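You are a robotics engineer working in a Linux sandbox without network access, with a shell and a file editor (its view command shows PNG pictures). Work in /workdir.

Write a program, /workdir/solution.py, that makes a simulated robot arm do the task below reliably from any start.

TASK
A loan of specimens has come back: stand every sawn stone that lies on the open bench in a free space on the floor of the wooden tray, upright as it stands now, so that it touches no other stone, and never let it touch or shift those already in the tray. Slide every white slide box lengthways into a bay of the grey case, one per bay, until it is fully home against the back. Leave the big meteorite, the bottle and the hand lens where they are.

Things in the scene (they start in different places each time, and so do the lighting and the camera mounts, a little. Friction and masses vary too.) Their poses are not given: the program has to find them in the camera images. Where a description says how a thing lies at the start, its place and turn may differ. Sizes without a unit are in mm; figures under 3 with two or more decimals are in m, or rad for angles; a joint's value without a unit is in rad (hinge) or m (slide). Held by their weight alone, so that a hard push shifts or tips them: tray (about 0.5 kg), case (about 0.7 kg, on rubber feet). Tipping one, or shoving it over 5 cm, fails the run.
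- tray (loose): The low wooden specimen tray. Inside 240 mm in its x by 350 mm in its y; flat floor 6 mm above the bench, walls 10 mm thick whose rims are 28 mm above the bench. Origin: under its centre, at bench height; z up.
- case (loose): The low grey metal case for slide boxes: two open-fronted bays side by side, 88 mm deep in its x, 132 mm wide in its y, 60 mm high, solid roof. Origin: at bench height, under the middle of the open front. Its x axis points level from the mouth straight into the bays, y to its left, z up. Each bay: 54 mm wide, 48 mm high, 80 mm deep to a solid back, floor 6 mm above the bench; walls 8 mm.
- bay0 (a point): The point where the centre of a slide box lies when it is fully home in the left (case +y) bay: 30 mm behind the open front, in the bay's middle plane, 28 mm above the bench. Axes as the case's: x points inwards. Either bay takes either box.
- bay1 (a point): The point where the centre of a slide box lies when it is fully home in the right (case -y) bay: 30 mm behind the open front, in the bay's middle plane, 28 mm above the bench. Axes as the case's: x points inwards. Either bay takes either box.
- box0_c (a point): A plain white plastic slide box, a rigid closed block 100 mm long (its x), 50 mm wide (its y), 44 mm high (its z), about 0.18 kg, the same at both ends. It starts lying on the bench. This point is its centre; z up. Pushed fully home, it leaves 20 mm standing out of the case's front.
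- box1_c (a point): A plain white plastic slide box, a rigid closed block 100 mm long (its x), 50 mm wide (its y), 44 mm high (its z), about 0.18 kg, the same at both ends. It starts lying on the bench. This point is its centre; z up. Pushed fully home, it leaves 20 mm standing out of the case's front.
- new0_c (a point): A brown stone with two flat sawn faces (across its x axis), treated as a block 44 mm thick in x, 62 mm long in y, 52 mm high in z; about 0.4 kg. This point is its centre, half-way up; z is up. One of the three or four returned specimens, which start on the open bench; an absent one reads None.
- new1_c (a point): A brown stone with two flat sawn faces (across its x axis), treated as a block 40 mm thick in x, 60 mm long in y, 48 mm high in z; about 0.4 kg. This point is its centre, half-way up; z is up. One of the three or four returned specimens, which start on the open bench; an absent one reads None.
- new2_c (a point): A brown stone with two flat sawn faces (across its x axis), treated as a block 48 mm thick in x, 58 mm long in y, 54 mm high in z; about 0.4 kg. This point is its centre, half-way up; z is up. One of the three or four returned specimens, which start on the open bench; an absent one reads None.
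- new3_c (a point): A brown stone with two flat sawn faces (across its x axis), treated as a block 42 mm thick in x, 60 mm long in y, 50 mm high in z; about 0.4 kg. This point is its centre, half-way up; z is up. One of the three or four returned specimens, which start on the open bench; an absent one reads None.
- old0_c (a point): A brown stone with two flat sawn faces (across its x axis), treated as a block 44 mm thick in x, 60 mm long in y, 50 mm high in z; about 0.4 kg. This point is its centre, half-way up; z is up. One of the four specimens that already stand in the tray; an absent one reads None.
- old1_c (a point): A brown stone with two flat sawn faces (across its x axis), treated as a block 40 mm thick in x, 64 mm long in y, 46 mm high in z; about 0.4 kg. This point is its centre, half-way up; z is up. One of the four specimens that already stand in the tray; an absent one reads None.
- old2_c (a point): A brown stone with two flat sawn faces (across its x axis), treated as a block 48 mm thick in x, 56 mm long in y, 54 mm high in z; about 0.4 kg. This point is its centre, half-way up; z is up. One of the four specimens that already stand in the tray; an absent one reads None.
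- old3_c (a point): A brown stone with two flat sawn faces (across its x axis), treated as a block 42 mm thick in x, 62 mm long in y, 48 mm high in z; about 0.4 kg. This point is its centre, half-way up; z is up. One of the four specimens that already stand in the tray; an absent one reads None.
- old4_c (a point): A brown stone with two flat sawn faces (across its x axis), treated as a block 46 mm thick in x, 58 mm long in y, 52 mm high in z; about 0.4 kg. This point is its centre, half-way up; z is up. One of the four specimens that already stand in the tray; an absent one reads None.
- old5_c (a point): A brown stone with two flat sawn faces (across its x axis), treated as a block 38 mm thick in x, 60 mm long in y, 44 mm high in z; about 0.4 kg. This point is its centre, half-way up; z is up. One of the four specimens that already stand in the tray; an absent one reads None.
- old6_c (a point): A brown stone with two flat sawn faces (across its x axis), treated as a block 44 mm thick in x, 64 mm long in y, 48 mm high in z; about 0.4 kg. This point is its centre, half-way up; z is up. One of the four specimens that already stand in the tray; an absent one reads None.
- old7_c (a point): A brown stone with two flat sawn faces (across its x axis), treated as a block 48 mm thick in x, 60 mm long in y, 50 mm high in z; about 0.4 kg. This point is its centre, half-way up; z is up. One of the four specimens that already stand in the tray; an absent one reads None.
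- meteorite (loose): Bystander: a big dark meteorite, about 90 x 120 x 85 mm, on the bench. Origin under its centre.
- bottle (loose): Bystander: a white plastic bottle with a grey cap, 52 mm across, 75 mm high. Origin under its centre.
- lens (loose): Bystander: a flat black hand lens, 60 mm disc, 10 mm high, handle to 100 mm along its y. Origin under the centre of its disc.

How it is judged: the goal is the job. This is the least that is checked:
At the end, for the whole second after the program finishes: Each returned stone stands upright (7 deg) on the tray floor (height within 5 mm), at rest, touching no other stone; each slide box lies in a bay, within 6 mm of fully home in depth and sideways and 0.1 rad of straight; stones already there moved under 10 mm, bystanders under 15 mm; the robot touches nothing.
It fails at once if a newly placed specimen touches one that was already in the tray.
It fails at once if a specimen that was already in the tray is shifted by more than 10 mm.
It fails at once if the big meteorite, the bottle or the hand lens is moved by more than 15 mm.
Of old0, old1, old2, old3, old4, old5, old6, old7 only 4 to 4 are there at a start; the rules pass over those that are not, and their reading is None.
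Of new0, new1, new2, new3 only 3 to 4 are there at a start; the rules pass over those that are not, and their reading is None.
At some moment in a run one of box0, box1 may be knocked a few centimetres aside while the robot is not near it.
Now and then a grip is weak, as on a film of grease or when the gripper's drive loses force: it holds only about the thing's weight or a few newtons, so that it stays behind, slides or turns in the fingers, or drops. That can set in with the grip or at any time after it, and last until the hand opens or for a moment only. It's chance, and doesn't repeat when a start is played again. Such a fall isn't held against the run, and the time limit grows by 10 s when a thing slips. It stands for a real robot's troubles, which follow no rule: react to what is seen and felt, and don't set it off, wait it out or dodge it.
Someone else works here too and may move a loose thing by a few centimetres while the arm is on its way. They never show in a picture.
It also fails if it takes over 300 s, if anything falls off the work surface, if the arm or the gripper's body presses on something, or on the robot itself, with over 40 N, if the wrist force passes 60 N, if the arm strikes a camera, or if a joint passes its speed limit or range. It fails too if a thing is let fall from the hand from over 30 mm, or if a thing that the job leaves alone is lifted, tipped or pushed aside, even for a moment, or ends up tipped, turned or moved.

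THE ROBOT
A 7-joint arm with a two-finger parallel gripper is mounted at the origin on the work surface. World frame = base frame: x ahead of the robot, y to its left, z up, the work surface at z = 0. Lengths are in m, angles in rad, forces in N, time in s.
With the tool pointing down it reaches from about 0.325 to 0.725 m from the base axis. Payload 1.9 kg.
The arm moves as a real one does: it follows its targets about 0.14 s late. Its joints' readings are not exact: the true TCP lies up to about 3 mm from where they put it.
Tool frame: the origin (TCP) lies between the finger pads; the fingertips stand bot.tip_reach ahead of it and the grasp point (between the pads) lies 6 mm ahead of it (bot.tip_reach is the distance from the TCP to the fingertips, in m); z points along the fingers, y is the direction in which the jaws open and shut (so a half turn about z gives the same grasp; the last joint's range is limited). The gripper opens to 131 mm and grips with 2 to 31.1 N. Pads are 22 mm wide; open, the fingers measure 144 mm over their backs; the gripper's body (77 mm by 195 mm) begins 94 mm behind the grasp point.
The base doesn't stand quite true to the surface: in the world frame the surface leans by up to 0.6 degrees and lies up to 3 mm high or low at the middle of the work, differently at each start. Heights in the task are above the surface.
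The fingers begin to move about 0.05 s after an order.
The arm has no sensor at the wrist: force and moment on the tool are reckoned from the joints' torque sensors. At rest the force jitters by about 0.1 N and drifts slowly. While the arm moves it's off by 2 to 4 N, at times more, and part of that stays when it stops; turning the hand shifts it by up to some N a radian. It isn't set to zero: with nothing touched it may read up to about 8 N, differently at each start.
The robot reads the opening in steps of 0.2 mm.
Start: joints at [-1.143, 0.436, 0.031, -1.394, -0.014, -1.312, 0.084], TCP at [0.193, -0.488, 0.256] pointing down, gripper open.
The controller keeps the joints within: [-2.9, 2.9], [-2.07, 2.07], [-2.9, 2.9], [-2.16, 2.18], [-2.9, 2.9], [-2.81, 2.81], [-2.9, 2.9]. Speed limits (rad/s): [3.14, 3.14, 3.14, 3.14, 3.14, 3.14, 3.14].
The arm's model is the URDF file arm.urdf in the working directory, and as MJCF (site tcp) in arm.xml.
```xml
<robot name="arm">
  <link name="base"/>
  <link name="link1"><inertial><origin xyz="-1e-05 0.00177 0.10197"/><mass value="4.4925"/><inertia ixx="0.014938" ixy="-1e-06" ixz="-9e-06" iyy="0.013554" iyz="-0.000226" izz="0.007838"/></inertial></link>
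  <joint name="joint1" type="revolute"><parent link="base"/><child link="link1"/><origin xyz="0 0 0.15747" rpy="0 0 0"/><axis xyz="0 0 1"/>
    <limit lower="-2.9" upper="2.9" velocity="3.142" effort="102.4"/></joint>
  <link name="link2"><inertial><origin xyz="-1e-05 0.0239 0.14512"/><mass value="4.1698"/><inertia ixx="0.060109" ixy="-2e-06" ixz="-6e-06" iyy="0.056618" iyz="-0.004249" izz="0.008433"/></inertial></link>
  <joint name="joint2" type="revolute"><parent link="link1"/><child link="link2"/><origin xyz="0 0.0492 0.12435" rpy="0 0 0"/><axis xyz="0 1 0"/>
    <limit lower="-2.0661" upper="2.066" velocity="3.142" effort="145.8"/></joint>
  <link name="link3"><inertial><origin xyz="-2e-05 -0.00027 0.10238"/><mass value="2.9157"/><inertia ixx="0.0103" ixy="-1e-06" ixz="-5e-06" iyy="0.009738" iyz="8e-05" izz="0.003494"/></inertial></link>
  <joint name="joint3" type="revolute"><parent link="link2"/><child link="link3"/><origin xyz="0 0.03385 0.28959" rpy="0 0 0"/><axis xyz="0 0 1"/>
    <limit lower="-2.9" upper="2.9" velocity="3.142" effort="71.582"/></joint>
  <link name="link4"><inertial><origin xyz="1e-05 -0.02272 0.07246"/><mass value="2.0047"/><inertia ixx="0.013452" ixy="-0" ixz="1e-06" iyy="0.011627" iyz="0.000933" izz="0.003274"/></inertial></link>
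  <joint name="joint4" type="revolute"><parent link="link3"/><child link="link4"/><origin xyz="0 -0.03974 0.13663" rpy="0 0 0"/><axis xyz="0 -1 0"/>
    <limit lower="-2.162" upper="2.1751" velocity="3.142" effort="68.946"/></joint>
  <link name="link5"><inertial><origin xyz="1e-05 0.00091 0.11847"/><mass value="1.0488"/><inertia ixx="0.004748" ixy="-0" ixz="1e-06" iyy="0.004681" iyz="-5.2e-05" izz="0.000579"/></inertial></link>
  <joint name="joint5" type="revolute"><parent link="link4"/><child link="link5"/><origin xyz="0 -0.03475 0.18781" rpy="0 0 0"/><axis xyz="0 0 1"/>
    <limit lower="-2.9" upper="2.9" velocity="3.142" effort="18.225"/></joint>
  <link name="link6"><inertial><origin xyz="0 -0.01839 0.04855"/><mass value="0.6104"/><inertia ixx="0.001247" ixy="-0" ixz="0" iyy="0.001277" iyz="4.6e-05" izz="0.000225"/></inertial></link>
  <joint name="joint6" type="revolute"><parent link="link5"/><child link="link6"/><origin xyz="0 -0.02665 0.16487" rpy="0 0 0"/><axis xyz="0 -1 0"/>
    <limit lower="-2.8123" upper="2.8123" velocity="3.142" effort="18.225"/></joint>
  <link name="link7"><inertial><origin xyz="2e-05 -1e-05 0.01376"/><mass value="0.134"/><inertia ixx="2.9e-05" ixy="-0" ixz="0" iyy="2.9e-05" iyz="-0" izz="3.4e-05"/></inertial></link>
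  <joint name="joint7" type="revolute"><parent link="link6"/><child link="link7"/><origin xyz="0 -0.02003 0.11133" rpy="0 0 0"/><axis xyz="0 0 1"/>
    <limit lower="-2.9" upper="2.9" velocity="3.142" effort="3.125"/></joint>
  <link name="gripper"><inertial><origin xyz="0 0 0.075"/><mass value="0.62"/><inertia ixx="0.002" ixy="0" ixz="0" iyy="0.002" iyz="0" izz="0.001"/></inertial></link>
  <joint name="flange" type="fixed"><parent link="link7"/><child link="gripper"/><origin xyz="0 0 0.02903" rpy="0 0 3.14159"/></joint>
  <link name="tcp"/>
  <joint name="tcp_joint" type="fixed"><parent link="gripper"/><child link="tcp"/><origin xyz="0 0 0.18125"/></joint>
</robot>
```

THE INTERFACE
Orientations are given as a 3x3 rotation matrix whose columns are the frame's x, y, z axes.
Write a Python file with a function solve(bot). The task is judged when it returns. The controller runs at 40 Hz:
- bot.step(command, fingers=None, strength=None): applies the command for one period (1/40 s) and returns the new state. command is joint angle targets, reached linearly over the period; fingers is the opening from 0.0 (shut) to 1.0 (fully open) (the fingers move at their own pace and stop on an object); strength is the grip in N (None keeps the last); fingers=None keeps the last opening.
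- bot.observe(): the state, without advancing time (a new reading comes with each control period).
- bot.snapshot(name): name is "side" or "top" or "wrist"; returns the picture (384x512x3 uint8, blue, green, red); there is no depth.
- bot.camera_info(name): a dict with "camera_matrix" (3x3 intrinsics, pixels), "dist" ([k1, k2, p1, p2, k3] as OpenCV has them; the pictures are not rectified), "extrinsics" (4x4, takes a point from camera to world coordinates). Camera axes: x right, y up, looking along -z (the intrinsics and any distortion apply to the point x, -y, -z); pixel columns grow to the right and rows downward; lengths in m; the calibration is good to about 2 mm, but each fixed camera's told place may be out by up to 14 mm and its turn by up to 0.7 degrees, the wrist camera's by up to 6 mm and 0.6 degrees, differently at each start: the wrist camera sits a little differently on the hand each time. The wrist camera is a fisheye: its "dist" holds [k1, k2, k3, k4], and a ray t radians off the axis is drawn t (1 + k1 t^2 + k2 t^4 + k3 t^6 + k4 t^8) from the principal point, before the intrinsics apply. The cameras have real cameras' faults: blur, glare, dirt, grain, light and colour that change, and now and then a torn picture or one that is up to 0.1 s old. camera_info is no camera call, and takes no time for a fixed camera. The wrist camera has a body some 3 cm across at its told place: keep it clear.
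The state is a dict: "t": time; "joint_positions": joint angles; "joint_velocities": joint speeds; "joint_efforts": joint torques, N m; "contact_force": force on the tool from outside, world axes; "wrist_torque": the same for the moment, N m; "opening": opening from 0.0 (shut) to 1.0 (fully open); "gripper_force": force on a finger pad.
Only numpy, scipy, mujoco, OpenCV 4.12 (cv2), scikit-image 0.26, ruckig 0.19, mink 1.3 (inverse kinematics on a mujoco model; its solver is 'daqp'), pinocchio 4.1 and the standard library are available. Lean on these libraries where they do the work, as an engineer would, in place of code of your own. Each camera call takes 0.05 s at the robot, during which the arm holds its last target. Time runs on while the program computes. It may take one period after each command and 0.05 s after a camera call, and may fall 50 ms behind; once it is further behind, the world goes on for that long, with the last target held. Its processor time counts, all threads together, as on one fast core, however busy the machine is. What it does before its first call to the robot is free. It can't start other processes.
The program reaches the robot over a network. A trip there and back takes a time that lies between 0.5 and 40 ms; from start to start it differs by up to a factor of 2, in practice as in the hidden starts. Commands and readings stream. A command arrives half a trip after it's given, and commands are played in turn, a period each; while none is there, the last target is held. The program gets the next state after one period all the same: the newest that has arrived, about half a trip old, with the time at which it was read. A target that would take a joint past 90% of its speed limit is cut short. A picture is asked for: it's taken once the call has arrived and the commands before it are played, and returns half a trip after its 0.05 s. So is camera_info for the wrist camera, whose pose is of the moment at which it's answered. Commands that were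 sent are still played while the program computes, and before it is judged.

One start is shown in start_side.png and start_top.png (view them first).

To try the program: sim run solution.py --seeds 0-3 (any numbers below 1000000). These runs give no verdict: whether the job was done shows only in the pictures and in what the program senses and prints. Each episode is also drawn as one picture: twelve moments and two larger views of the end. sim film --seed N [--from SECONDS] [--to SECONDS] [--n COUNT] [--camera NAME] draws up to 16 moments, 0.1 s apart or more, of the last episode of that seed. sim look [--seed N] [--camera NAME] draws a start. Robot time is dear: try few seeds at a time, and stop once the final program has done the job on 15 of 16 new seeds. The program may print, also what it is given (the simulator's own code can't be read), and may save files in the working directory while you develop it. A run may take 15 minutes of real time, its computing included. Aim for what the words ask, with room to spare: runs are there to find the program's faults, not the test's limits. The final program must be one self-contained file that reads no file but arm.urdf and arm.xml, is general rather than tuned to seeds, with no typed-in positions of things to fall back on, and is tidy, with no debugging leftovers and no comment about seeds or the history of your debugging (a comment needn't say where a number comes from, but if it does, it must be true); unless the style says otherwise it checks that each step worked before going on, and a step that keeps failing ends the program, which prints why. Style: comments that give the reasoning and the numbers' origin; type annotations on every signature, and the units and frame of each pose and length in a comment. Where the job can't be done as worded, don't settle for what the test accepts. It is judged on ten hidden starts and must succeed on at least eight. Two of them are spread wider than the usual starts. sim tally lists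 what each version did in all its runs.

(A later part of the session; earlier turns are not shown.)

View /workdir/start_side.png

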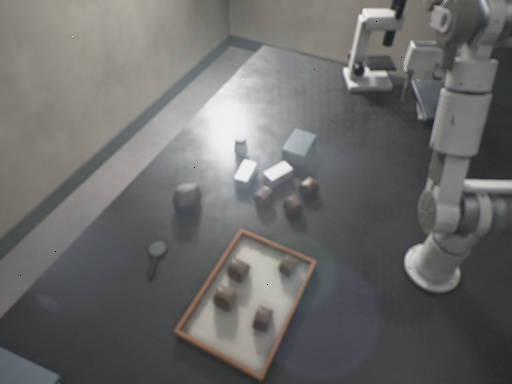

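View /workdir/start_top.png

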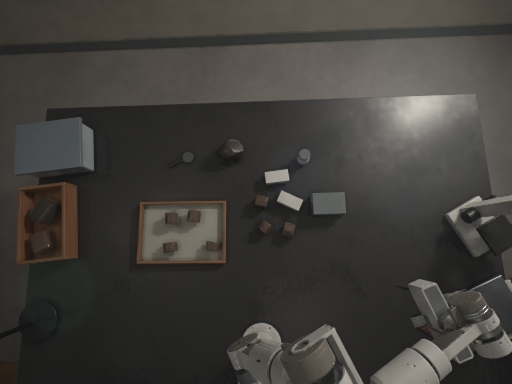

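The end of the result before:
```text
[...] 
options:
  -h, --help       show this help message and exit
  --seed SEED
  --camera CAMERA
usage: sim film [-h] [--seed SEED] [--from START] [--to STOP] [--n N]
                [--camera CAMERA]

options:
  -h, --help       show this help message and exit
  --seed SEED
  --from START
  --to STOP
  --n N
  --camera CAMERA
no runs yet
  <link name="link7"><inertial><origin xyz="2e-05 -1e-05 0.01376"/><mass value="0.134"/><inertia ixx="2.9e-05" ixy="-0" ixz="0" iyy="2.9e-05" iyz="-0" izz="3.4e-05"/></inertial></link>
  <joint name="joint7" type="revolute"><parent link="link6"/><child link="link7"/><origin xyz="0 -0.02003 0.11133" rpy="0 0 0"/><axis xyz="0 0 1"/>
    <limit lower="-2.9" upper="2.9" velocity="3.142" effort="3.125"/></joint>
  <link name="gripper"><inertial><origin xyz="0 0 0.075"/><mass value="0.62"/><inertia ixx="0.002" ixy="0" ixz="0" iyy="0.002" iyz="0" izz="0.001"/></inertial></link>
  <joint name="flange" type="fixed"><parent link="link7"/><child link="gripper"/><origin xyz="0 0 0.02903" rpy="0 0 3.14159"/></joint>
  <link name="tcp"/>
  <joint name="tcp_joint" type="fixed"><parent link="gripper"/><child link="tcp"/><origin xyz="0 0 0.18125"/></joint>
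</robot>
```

```bash
cd /workdir; for s in 1 2 3 4 5 6; do sim look --seed $s --camera top; done; sim look --seed 1 --camera wrist; sim look --seed 1; ls pics
```

```text
picture: /workdir/pics/look_1.png
picture: /workdir/pics/look_2.png
picture: /workdir/pics/look_3.png
picture: /workdir/pics/look_4.png
picture: /workdir/pics/look_5.png
picture: /workdir/pics/look_6.png
picture: /workdir/pics/look_7.png
picture: /workdir/pics/look_8.png
look_1.png
look_2.png
look_3.png
look_4.png
look_5.png
look_6.png
look_7.png
look_8.png
```

```bash
cd /workdir; python -c "
import cv2,numpy as np
im=[cv2.imread(f'pics/look_{i}.png') for i in range(1,9)]
print([i.shape for i in im])
cv2.imwrite('m.png',np.vstack([np.hstack(im[:3]),np.hstack(im[3:6])]))
"
```

View /workdir/m.png

View /workdir/pics/look_7.png

View /workdir/pics/look_8.png

```text
[(384, 512, 3), (384, 512, 3), (384, 512, 3), (384, 512, 3), (384, 512, 3), (384, 512, 3), (384, 512, 3), (384, 512, 3)]
```

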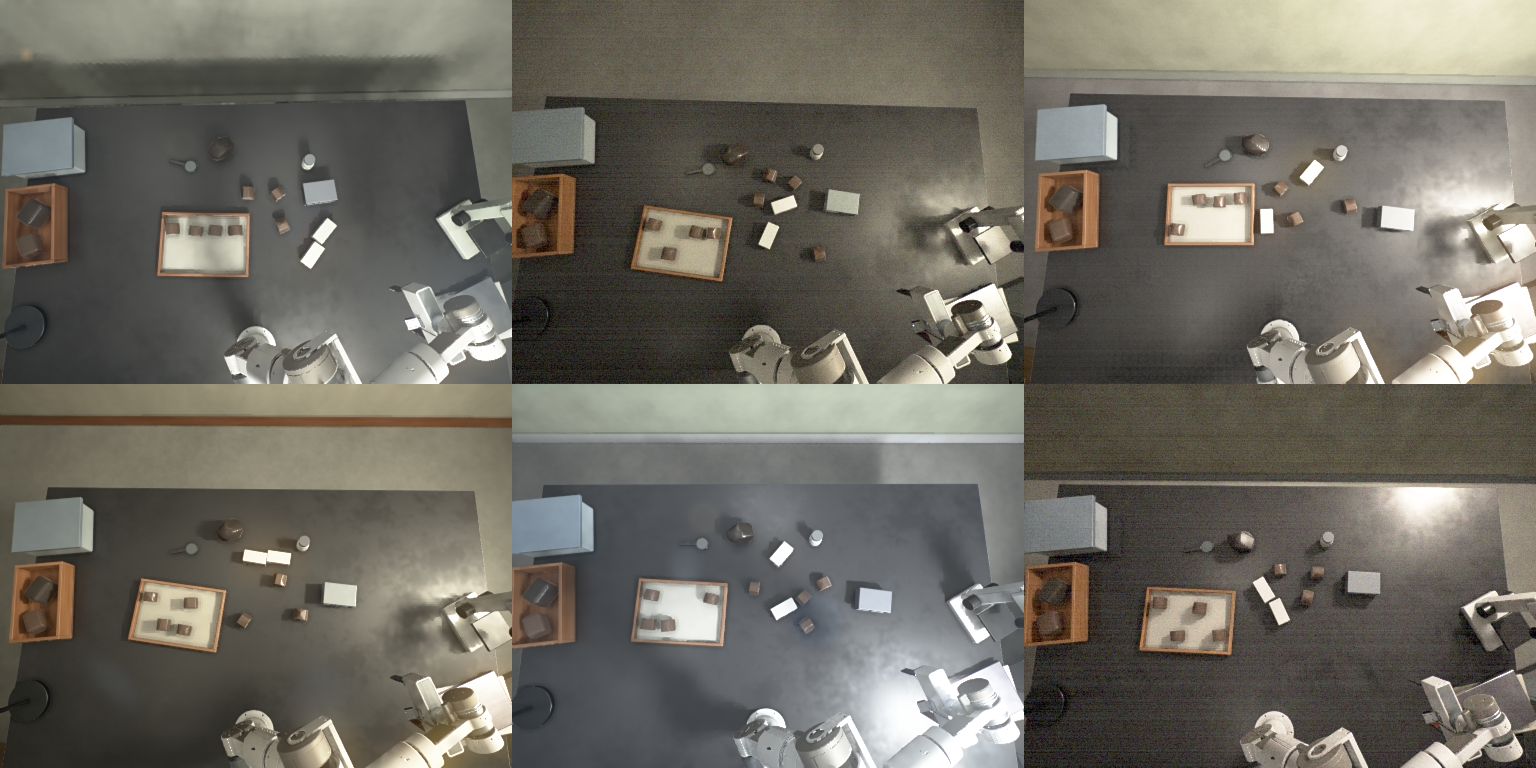

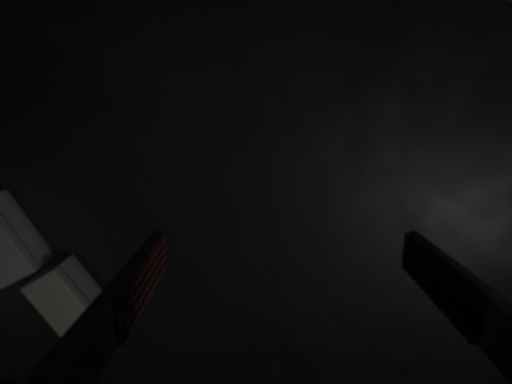

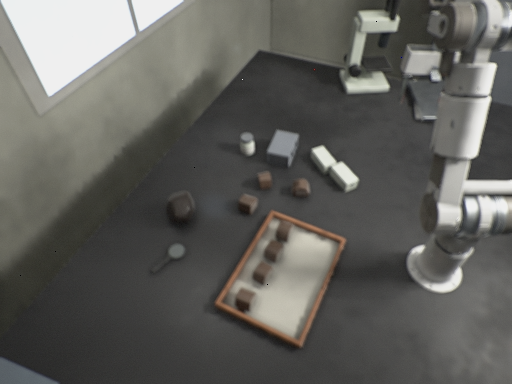

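```bash
cd /workdir; mkdir -p dev data; cat > dev/p0.py <<'E'
import numpy as np, mujoco, time
np.set_printoptions(precision=4,suppress=True,linewidth=150)
def solve(bot):
    m=mujoco.MjModel.from_xml_path('arm.xml');d=mujoco.MjData(m)
    s=bot.observe();print(s, bot.tip_reach,[a for a in dir(bot) if a[0]!='_'])
    d.qpos[:]=s['joint_positions'];mujoco.mj_kinematics(m,d)
    T=np.eye(4);T[:3,:3]=d.site_xmat[0].reshape(3,3);T[:3,3]=d.site_xpos[0];print(T)
    for c in ('side','top','wrist'):
        i=bot.camera_info(c);print(c,i)
    print(np.linalg.inv(T)@np.array(i['extrinsics']))
    q=np.array(s['joint_positions'])
    for k in range(30):
        s=bot.step(q,0.0);print(round(s['t'],3),s['opening'],s['gripper_force'],s['contact_force'])
E
sim run dev/p0.py --seeds 1
```

```text
seed 1: ran (2.09 s)
  peaks (forces smoothed over 0.04 s; joint_speed as a share of its limit): {'wrist_N': 0.2, 'joint_speed': 0.01}
  printed:
    {'t': 0.0, 'joint_positions': array([-1.1434,  0.4357,  0.0327, -1.3999, -0.0118, -1.3125,  0.0837]), 'joint_velocities': array([-0.0024, -0.0002,  0.0017,  0.0018,  0.0011,  0.0012,  0.0007]), 'joint_efforts': array([  0.9385, -26.9754,  -1.1965,   8.3816,  -0.4049,  -0.4561,  -0.0059]), 'contact_force': array([-0.026 , -3.8505, -1.2262]), 'wrist_torque': array([ 0.0043,  0.0027, -0.0284]), 'gripper_force': 0.0, 'opening': 0.9995808565767413} 0.017 ['IKError', 'camera_info', 'observe', 'snapshot', 'step', 'tip_reach']
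    [[ 0.3676 -0.93   -0.0007  0.1926]
     [-0.93   -0.3676  0.0067 -0.4856]
     [-0.0064 -0.0018 -1.      0.2533]
     [ 0.      0.      0.      1.    ]]
    side {'camera_matrix': array([[370.9653,   0.    , 257.036 ],
           [  0.    , 371.0987, 191.5747],
           [  0.    ,   0.    ,   1.    ]]), 'dist': array([ 0.0087, -0.0566, -0.0003,  0.0001,  0.0376]), 'extrinsics': array([[-0.9083,  0.315 , -0.2754,  0.2479],
           [-0.4183, -0.6882,  0.5928,  0.7339],
           [-0.0028,  0.6536,  0.7568,  1.0165],
           [ 0.    ,  0.    ,  0.    ,  1.    ]])}
    top {'camera_matrix': array([[278.592,   0.   , 259.244],
           [  0.   , 278.592, 194.86 ],
           [  0.   ,   0.   ,   1.   ]]), 'dist': array([0., 0., 0., 0., 0.]), 'extrinsics': array([[-0.02  ,  0.9865, -0.1627,  0.405 ],
           [-0.9998, -0.021 , -0.0042, -0.0163],
           [-0.0076,  0.1626,  0.9867,  1.1982],
           [ 0.    ,  0.    ,  0.    ,  1.    ]])}
    wrist {'camera_matrix': array([[338.72  ,   0.    , 255.5   ],
           [  0.    , 339.5733, 191.5   ],
           [  0.    ,   0.    ,   1.    ]]), 'dist': array([ 0.37  ,  1.0895, -2.0858,  0.9109]), 'extrinsics': array([[-0.9303,  0.3533,  0.0986,  0.2389],
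           [-0.3668, -0.8951, -0.2533, -0.5545],
           [-0.0012, -0.2718,  0.9623,  0.4144],
           [ 0.    ,  0.    ,  0.    ,  1.    ]])}
    [[-0.0008  0.9641  0.2656  0.08  ]
     [ 1.      0.001  -0.0004 -0.0181]
     [-0.0006  0.2656 -0.9641 -0.1616]
     [ 0.      0.      0.      1.    ]]
    0.042 0.9995808565767413 0.0 [-0.234  -3.8003 -1.0944]
    0.067 0.9995808565767413 0.0 [-0.0381 -3.8181 -1.2581]
    0.092 0.9995808565767413 0.0 [ 0.0255 -4.0232 -1.2558]
    0.117 0.9883020880963267 0.0 [ 0.2612 -4.0939 -1.068 ]
    0.142 0.9643347050754457 0.0 [-0.0802 -4.1119 -1.025 ]
    0.167 0.9333180917543057 0.0 [-0.2709 -3.4748 -0.9049]
    0.192 0.8980719402530101 0.0 [-0.0868 -3.6141 -1.5017]
    0.217 0.8614159426916628 0.0 [-0.0808 -3.8546 -1.2648]
    0.242 0.8219402530102118 0.0 [-0.1888 -3.8565 -1.3463]
    0.267 0.7824645633287609 0.0 [-0.2427 -3.6485 -1.422 ]
    0.292 0.7429888736473098 0.0 [-0.0974 -3.7685 -1.3396]
    0.317 0.702103337905807 0.0 [-0.0709 -3.5602 -1.0695]
    0.342 0.6612178021643041 0.0 [ 0.1127 -3.6379 -0.9996]
    0.367 0.6203322664228014 0.0 [ 0.1715 -3.5632 -1.39  ]
    0.392 0.5794467306812986 0.0 [-0.0999 -3.6049 -1.5503]
    0.417 0.5385611949397957 0.0 [ 0.0825 -3.1817 -1.5938]
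    0.442 0.49767565919829293 0.0 [-0.2871 -3.5056 -1.5229]
    0.467 0.4567901234567901 0.0 [-0.0712 -3.212  -1.1635]
    0.492 0.41590458771528727 0.0 [-0.0161 -3.5277 -1.4673]
    0.517 0.37501905197378443 0.0 [-0.5188 -3.2996 -1.2489]
    0.542 0.33413351623228166 0.0 [-0.0994 -3.317  -1.3374]
    0.567 0.2932479804907788 0.0 [-0.0871 -3.456  -1.2125]
    0.592 0.252362444749276 0.0 [-0.3144 -3.6155 -1.3709]
    0.617 0.2114769090077732 0.0 [-0.0216 -3.6359 -1.3288]
    0.642 0.17059137326627036 0.0 [-0.0713 -3.3519 -1.2512]
    0.667 0.12970583752476755 0.0 [-0.1003 -3.2303 -1.3372]
    0.692 0.08882030178326475 0.0 [-0.078  -3.4539 -1.3992]
    0.717 0.05216430422191739 0.0 [-0.2209 -3.4957 -1.4491]
    0.742 0.031016613321140068 0.0 [-0.2058 -3.5942 -1.3306]
    0.767 0.018327998780673677 0.0 [-0.1147 -3.2994 -1.491 ]
seed 1 drawn, picture: /workdir/pics/film_1_1.png
1 run
```

```bash
cd /workdir; cat > dev/p1.py <<'E'
import numpy as np, mujoco, time, mink, pickle, os, glob
from scipy.spatial.transform import Rotation as Ro
np.set_printoptions(precision=4,suppress=True,linewidth=150)
m=mujoco.MjModel.from_xml_path('arm.xml')
cfg=mink.Configuration(m)
task=mink.FrameTask('tcp','site',1.0,0.5,lm_damping=1e-6)
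post=mink.PostureTask(m,np.array([0,0,1.,0,0,0,0]));post.set_target(np.zeros(7))
def pose(x,y,z,yaw,tilt=0):
    T=np.eye(4);T[:3,:3]=(Ro.from_euler('z',yaw)*Ro.from_euler('y',-tilt)*Ro.from_euler('x',np.pi)).as_matrix();T[:3,3]=x,y,z;return T
def ik(T,q):
    cfg.update(q);task.set_target(mink.SE3.from_matrix(T))
    for i in range(40):
        v=mink.solve_ik(cfg,[task,post],0.1,'daqp',1e-6);cfg.integrate_inplace(v,0.1)
    print(np.linalg.norm(task.compute_error(cfg)),cfg.q)
    return cfg.q.copy()
def solve(bot):
    q=np.array(bot.observe()['joint_positions']);out=[]
    def snap(c):
        im=bot.snapshot(c);out.append(dict(cam=c,im=im,info=bot.camera_info(c),s=bot.observe()))
    for c in ('top','top','side','side'):snap(c)
    P=[(0.36,-0.3,0.33,-0.3,0.2),(0.42,-0.1,0.33,0,0.2),(0.42,0.2,0.33,0.2,0.2),(0.48,0.28,0.3,-1.2,0),(0.48,0.2,0.14,0,0),(0.5,0.0,0.3,1.5,0),(0.5,-0.08,0.14,0,0),(0.5,-0.25,0.14,0,0),(0.55,-0.25,0.3,-1.8,0)]
    for p in P:
        q1=ik(pose(*p),q);n=int(max(1.2,np.abs(q1-q).max()*1.2)*40)
        for k in range(1,n+1):
            u=k/n;bot.step(q+(q1-q)*(10*u**3-15*u**4+6*u**5))
        q=q1
        for k in range(16):s=bot.step(q)
        print('err',s['joint_positions']-q,s['contact_force'])
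        snap('wrist');snap('wrist')
    for o in (0.4,0):
        for k in range(30):s=bot.step(q,o)
        snap('wrist')
    K=bot.camera_info('top')['extrinsics']
    pickle.dump(out,open('data/s_%d.pkl'%int(abs(K[0,3]*1e6)),'wb'));print(int(abs(K[0,3]*1e6)))
E
sim run dev/p1.py --seeds 1-2; ls data
```

```text
seed 1: ran (22.77 s)
  peaks (forces smoothed over 0.04 s; joint_speed as a share of its limit): {'wrist_N': 0.9, 'joint_speed': 0.5}
  printed:
    1.6653345369377348e-16 [-0.6619  0.1431 -0.     -1.5844  0.0748 -1.2276 -0.3805]
    err [-0.0009 -0.0006 -0.0002 -0.0003 -0.0001 -0.0001  0.    ] [1.3033 0.7522 0.2749]
    0.0 [-0.1706  0.0488  0.     -1.6949  0.0362 -1.201  -0.1803]
    err [-0.0008  0.0001 -0.0002  0.0001  0.     -0.     -0.    ] [1.1646 2.3954 0.0299]
    2.0206364052201326e-16 [ 0.577   0.1271 -0.     -1.6233 -0.0784 -1.2059  0.3982]
    err [-0.001  -0.0001  0.0001 -0.0002  0.0001  0.0002 -0.    ] [1.4606 4.3029 1.0512]
    2.3551386880256624e-16 [ 0.5967  0.4976  0.     -1.1719 -0.     -1.4721  1.7967]
    err [-0.      0.0009  0.0001 -0.0001 -0.0002  0.0001 -0.    ] [-0.3558 -3.8876 -0.595 ]
    1.962615573354719e-16 [ 0.4682  0.5394  0.     -1.5867  0.     -1.0155  0.4682]
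    err [ 0.0003 -0.0003 -0.0001  0.0004 -0.     -0.0001  0.0001] [2.4932 3.7123 0.4182]
    0.0 [ 0.0763  0.3617  0.     -1.3768 -0.     -1.4031 -1.4237]
    err [ 0.0002 -0.0001 -0.0004 -0.0002  0.0003  0.0001 -0.    ] [-4.6977  7.3494 -0.2868]
    0.0 [-0.0833  0.5122  0.     -1.6333  0.     -0.9961 -0.0833]
    err [ 0.0001  0.0002  0.0004  0.0004 -0.0002 -0.0001 -0.    ] [ 2.8742  4.2211 -0.6201]
    2.5438405243138006e-16 [-0.3954  0.6189 -0.     -1.4463  0.     -1.0763 -0.3954]
    err [ 0.0009 -0.0002 -0.0001 -0.0001 -0.0001  0.     -0.    ] [ 1.53    3.0365 -1.0876]
    0.0 [-0.3635  0.6277 -0.     -0.9578 -0.     -1.5561  1.4365]
    err [-0.0001  0.0003  0.0001 -0.0002  0.0002  0.      0.    ] [-2.1861 -5.9528 -2.0274]
    404970
seed 2: ran (22.32 s)
  peaks (forces smoothed over 0.04 s; joint_speed as a share of its limit): {'wrist_N': 0.9, 'joint_speed': 0.5}; upsets: ['new0 was moved 19 mm at 15.6 s']
  printed:
    1.7554167342883506e-16 [-0.6619  0.1431 -0.     -1.5844  0.0748 -1.2276 -0.3805]
    err [-0.0008 -0.0006 -0.0002 -0.0003 -0.0001 -0.0001  0.    ] [-0.3061 -0.8791 -4.7564]
    5.721958498152797e-17 [-0.1706  0.0488 -0.     -1.6949  0.0362 -1.201  -0.1803]
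    err [-0.0007  0.0001 -0.0003  0.0001  0.     -0.     -0.    ] [ 0.5346 -0.7455 -2.9196]
    2.7755575615628914e-17 [ 0.577   0.1271 -0.     -1.6233 -0.0784 -1.2059  0.3982]
    err [-0.001  -0.0001  0.0001 -0.0002  0.      0.0002 -0.    ] [-0.5777  0.9075 -4.435 ]
    4.710277376051325e-16 [ 0.5967  0.4976 -0.     -1.1719 -0.     -1.4721  1.7967]
    err [-0.      0.0009  0.0001 -0.0001 -0.0002  0.0001  0.    ] [-2.0058 -0.8223 -4.1097]
    2.3055512673781017e-16 [ 0.4682  0.5394  0.     -1.5867  0.     -1.0155  0.4682]
    err [ 0.0003 -0.0003 -0.0001  0.0004 -0.     -0.0001  0.    ] [-1.0031  0.6738 -3.1134]
    0.0 [ 0.0763  0.3617  0.     -1.3768 -0.     -1.4031 -1.4237]
    err [ 0.0002 -0.0001 -0.0005 -0.0002  0.0003  0.0001 -0.    ] [-2.0847  1.6374 -5.3139]
    2.7894008272968645e-16 [-0.0833  0.5122 -0.     -1.6333  0.     -0.9961 -0.0833]
    err [ 0.0002  0.0002  0.0004  0.0004 -0.0002 -0.0001 -0.    ] [ 0.4058  2.0499 -3.6284]
    0.0 [-0.3954  0.6189  0.     -1.4463  0.     -1.0763 -0.3954]
    err [ 0.0009 -0.0002 -0.0001 -0.0001 -0.0001  0.     -0.    ] [-0.5595  2.0398 -3.8171]
    0.0 [-0.3635  0.6277 -0.     -0.9578 -0.     -1.5561  1.4365]
    err [-0.0001  0.0003 -0.     -0.0001  0.0002  0.      0.    ] [-1.139  -1.194  -5.4769]
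    411200
seed 1 drawn, picture: /workdir/pics/film_3_1.png
seed 2 drawn, picture: /workdir/pics/film_3_2.png
2 run
s_404970.pkl
s_411200.pkl
```

```bash
cd /workdir; cat > dev/mont.py <<'E'
import pickle,cv2,numpy as np,sys
o=pickle.load(open(sys.argv[1],'rb'))
ims=[o[i]['im'] for i in [0,2,4,6,8,10,12,14,16,18,20,22]]
cv2.imwrite(sys.argv[2],np.vstack([np.hstack(ims[i:i+3]) for i in (0,3,6,9)]))
E
python dev/mont.py data/s_404970.pkl m.png;python dev/mont.py data/s_411200.pkl m2.png
```

View /workdir/m.png

View /workdir/m2.png

View /workdir/pics/film_3_2.png

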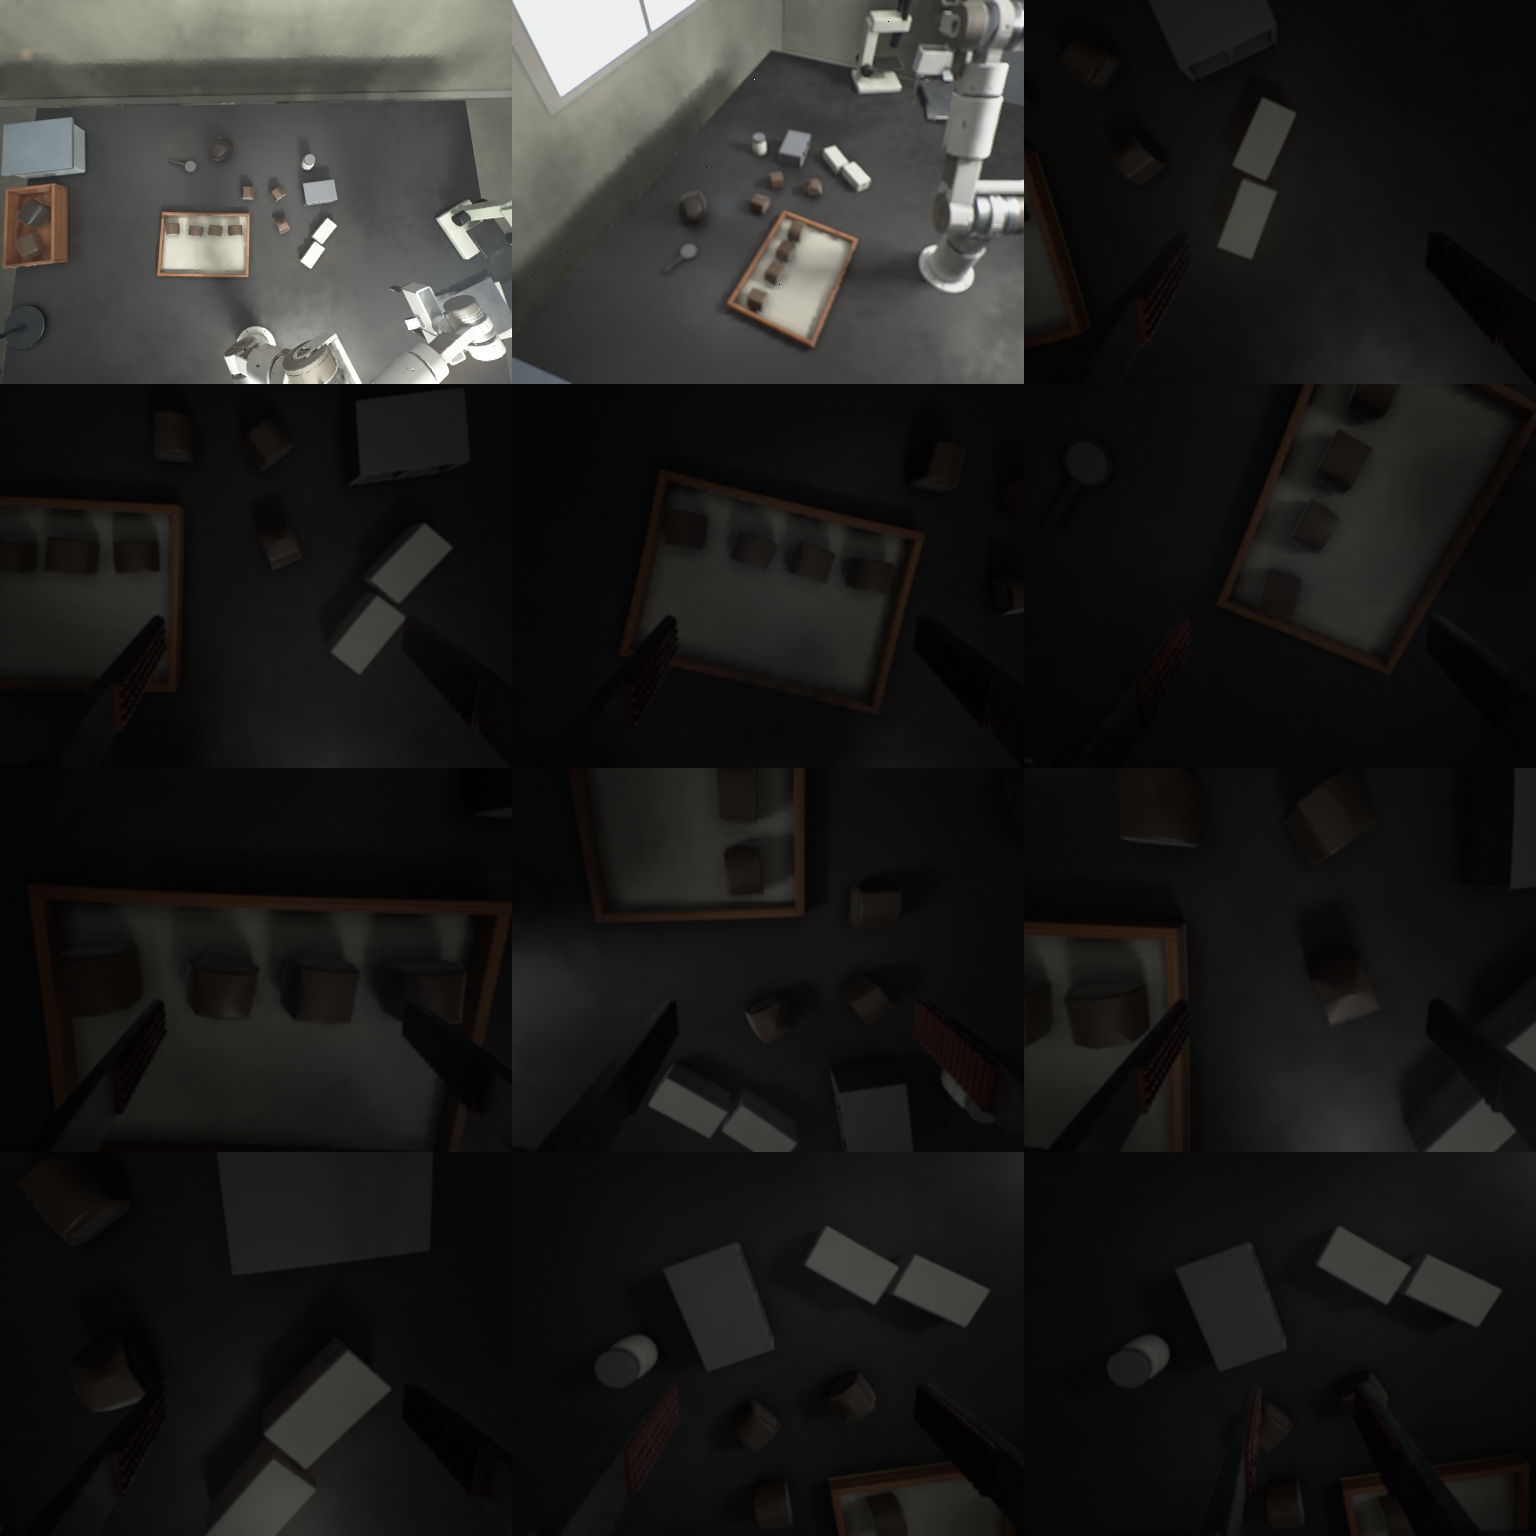

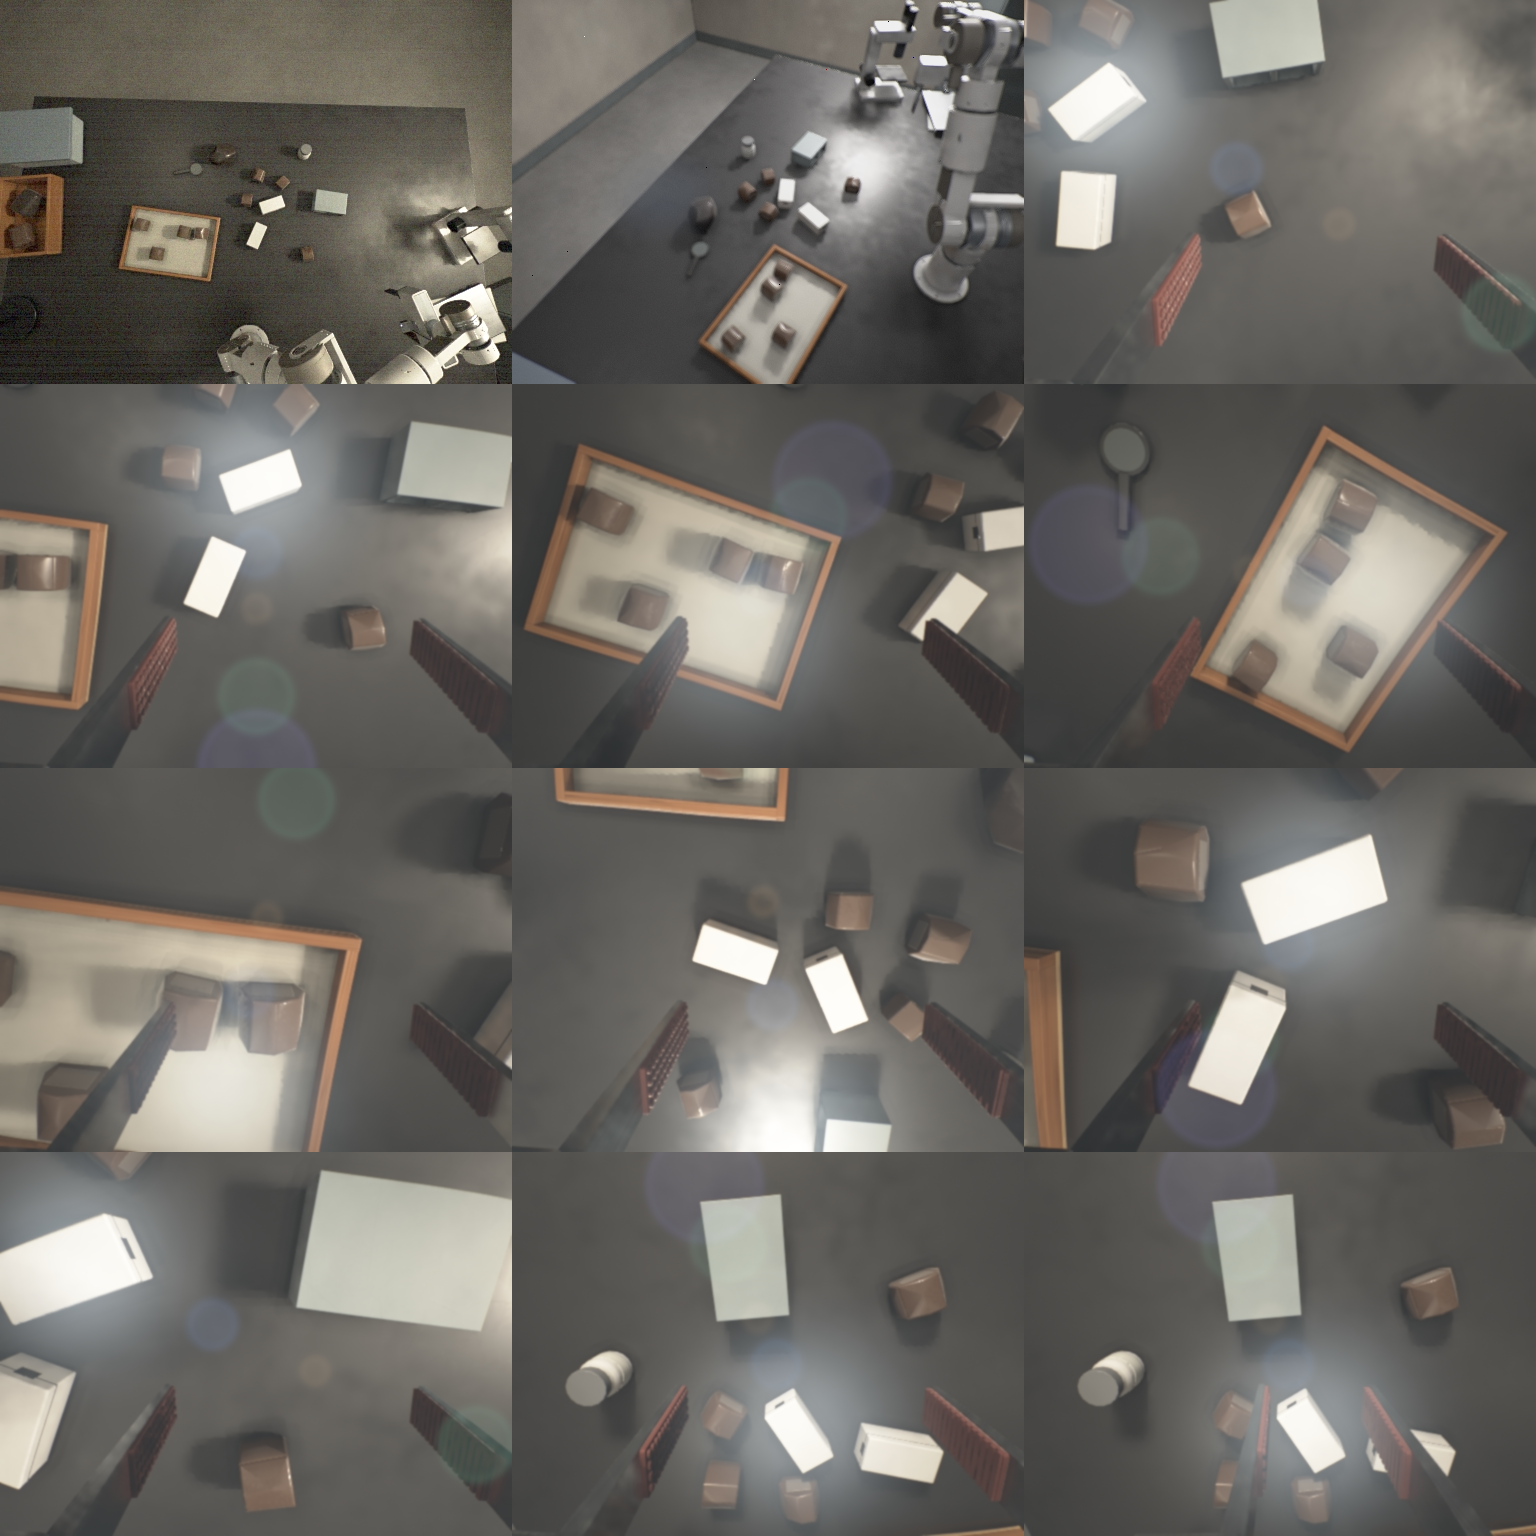

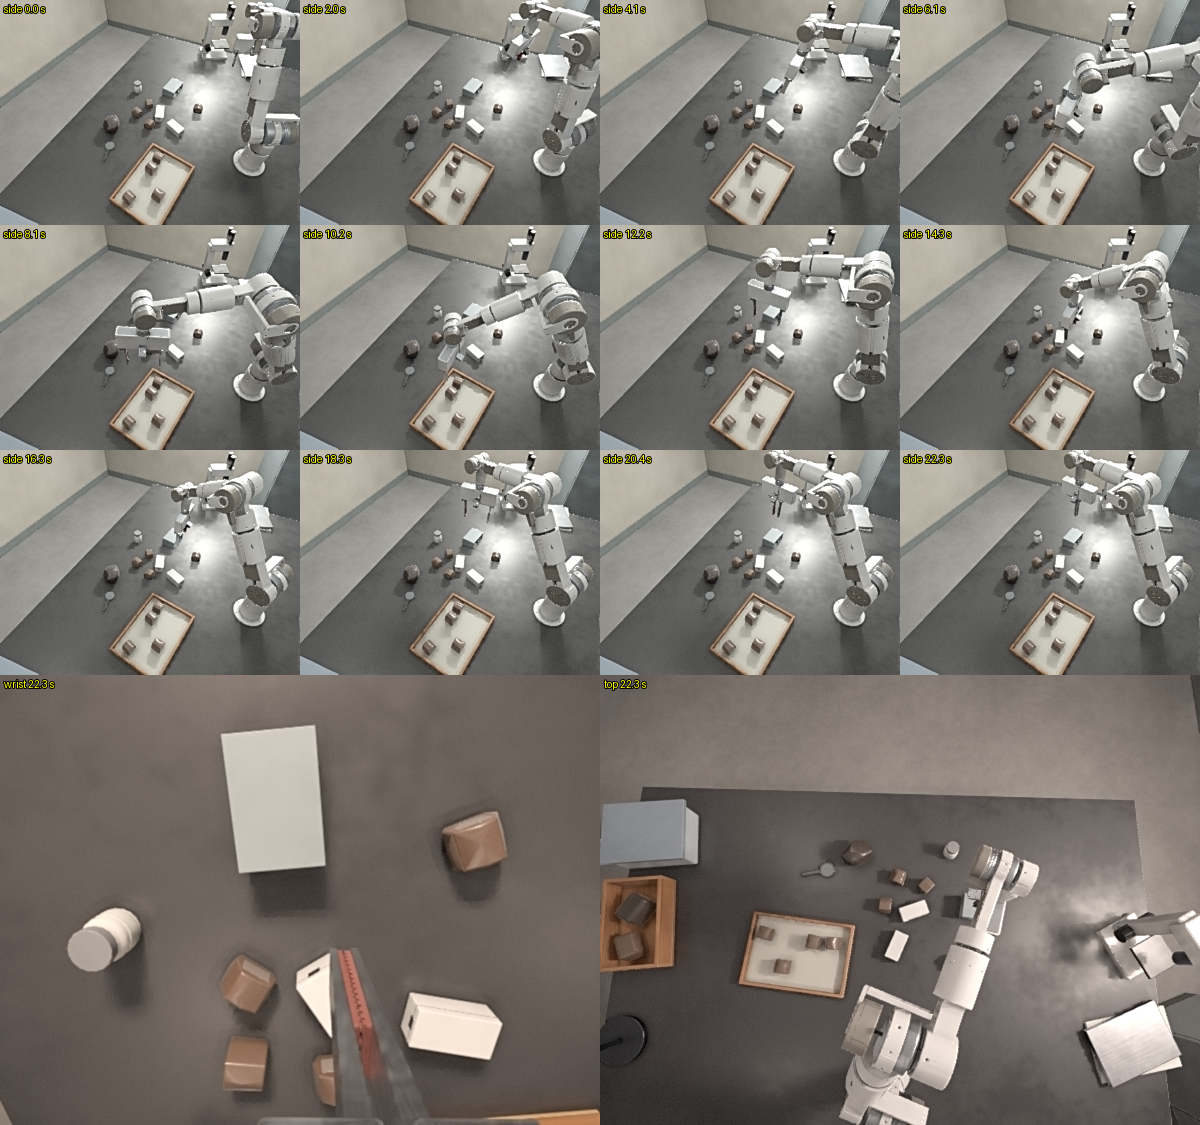

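```bash
cd /workdir; cat > dev/mont2.py <<'E'
import pickle,cv2,numpy as np,sys
ims=[]
for f,idx in (('data/s_404970.pkl',(12,16,14)),('data/s_411200.pkl',(12,16,14))):
  o=pickle.load(open(f,'rb'))
  for i in idx:
    im=(o[i]['im'].astype(np.float32)+o[i+1]['im'])/2
    im=np.clip(im*(90/np.median(im)),0,255).astype(np.uint8)
    ims.append(cv2.resize(im,None,fx=1.75,fy=1.75,interpolation=cv2.INTER_CUBIC))
cv2.imwrite('m.png',np.hstack([np.vstack(ims[:3]),np.vstack(ims[3:])]))
E
python dev/mont2.py; sed -i 's/;print(np.linalg.norm(task.compute_error(cfg)),cfg.q)//; /print(np.linalg.norm/d; /print(.err/d' dev/p1.py; sim run dev/p1.py --seeds 3-8
```

View /workdir/m.png

```text
seed 3: ran (22.42 s)
  peaks (forces smoothed over 0.04 s; joint_speed as a share of its limit): {'wrist_N': 0.9, 'joint_speed': 0.5}; upsets: ['new0 was moved 25 mm at 13.8 s']
  printed:
    414498
seed 4: ran (22.8 s)
  peaks (forces smoothed over 0.04 s; joint_speed as a share of its limit): {'wrist_N': 0.9, 'joint_speed': 0.5}
  printed:
    406271
seed 5: ran (22.39 s)
  peaks (forces smoothed over 0.04 s; joint_speed as a share of its limit): {'wrist_N': 0.88, 'joint_speed': 0.5}
  printed:
    411193
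seed 6: ran (22.66 s)
  peaks (forces smoothed over 0.04 s; joint_speed as a share of its limit): {'wrist_N': 0.9, 'joint_speed': 0.5}
  printed:
    442831
seed 7: ran (22.91 s)
  peaks (forces smoothed over 0.04 s; joint_speed as a share of its limit): {'wrist_N': 0.9, 'joint_speed': 0.5}
  printed:
    386598
seed 8: ran (22.72 s)
  peaks (forces smoothed over 0.04 s; joint_speed as a share of its limit): {'wrist_N': 0.9, 'joint_speed': 0.5}; upsets: ['box1 knocked at 17.8 s']
  printed:
    434522
seed 3 drawn, picture: /workdir/pics/film_9_3.png
seed 4 drawn, picture: /workdir/pics/film_9_4.png
seed 5 drawn, picture: /workdir/pics/film_9_5.png
seed 6 drawn, picture: /workdir/pics/film_9_6.png
seed 7 drawn, picture: /workdir/pics/film_9_7.png
seed 8 drawn, picture: /workdir/pics/film_9_8.png
6 run
```

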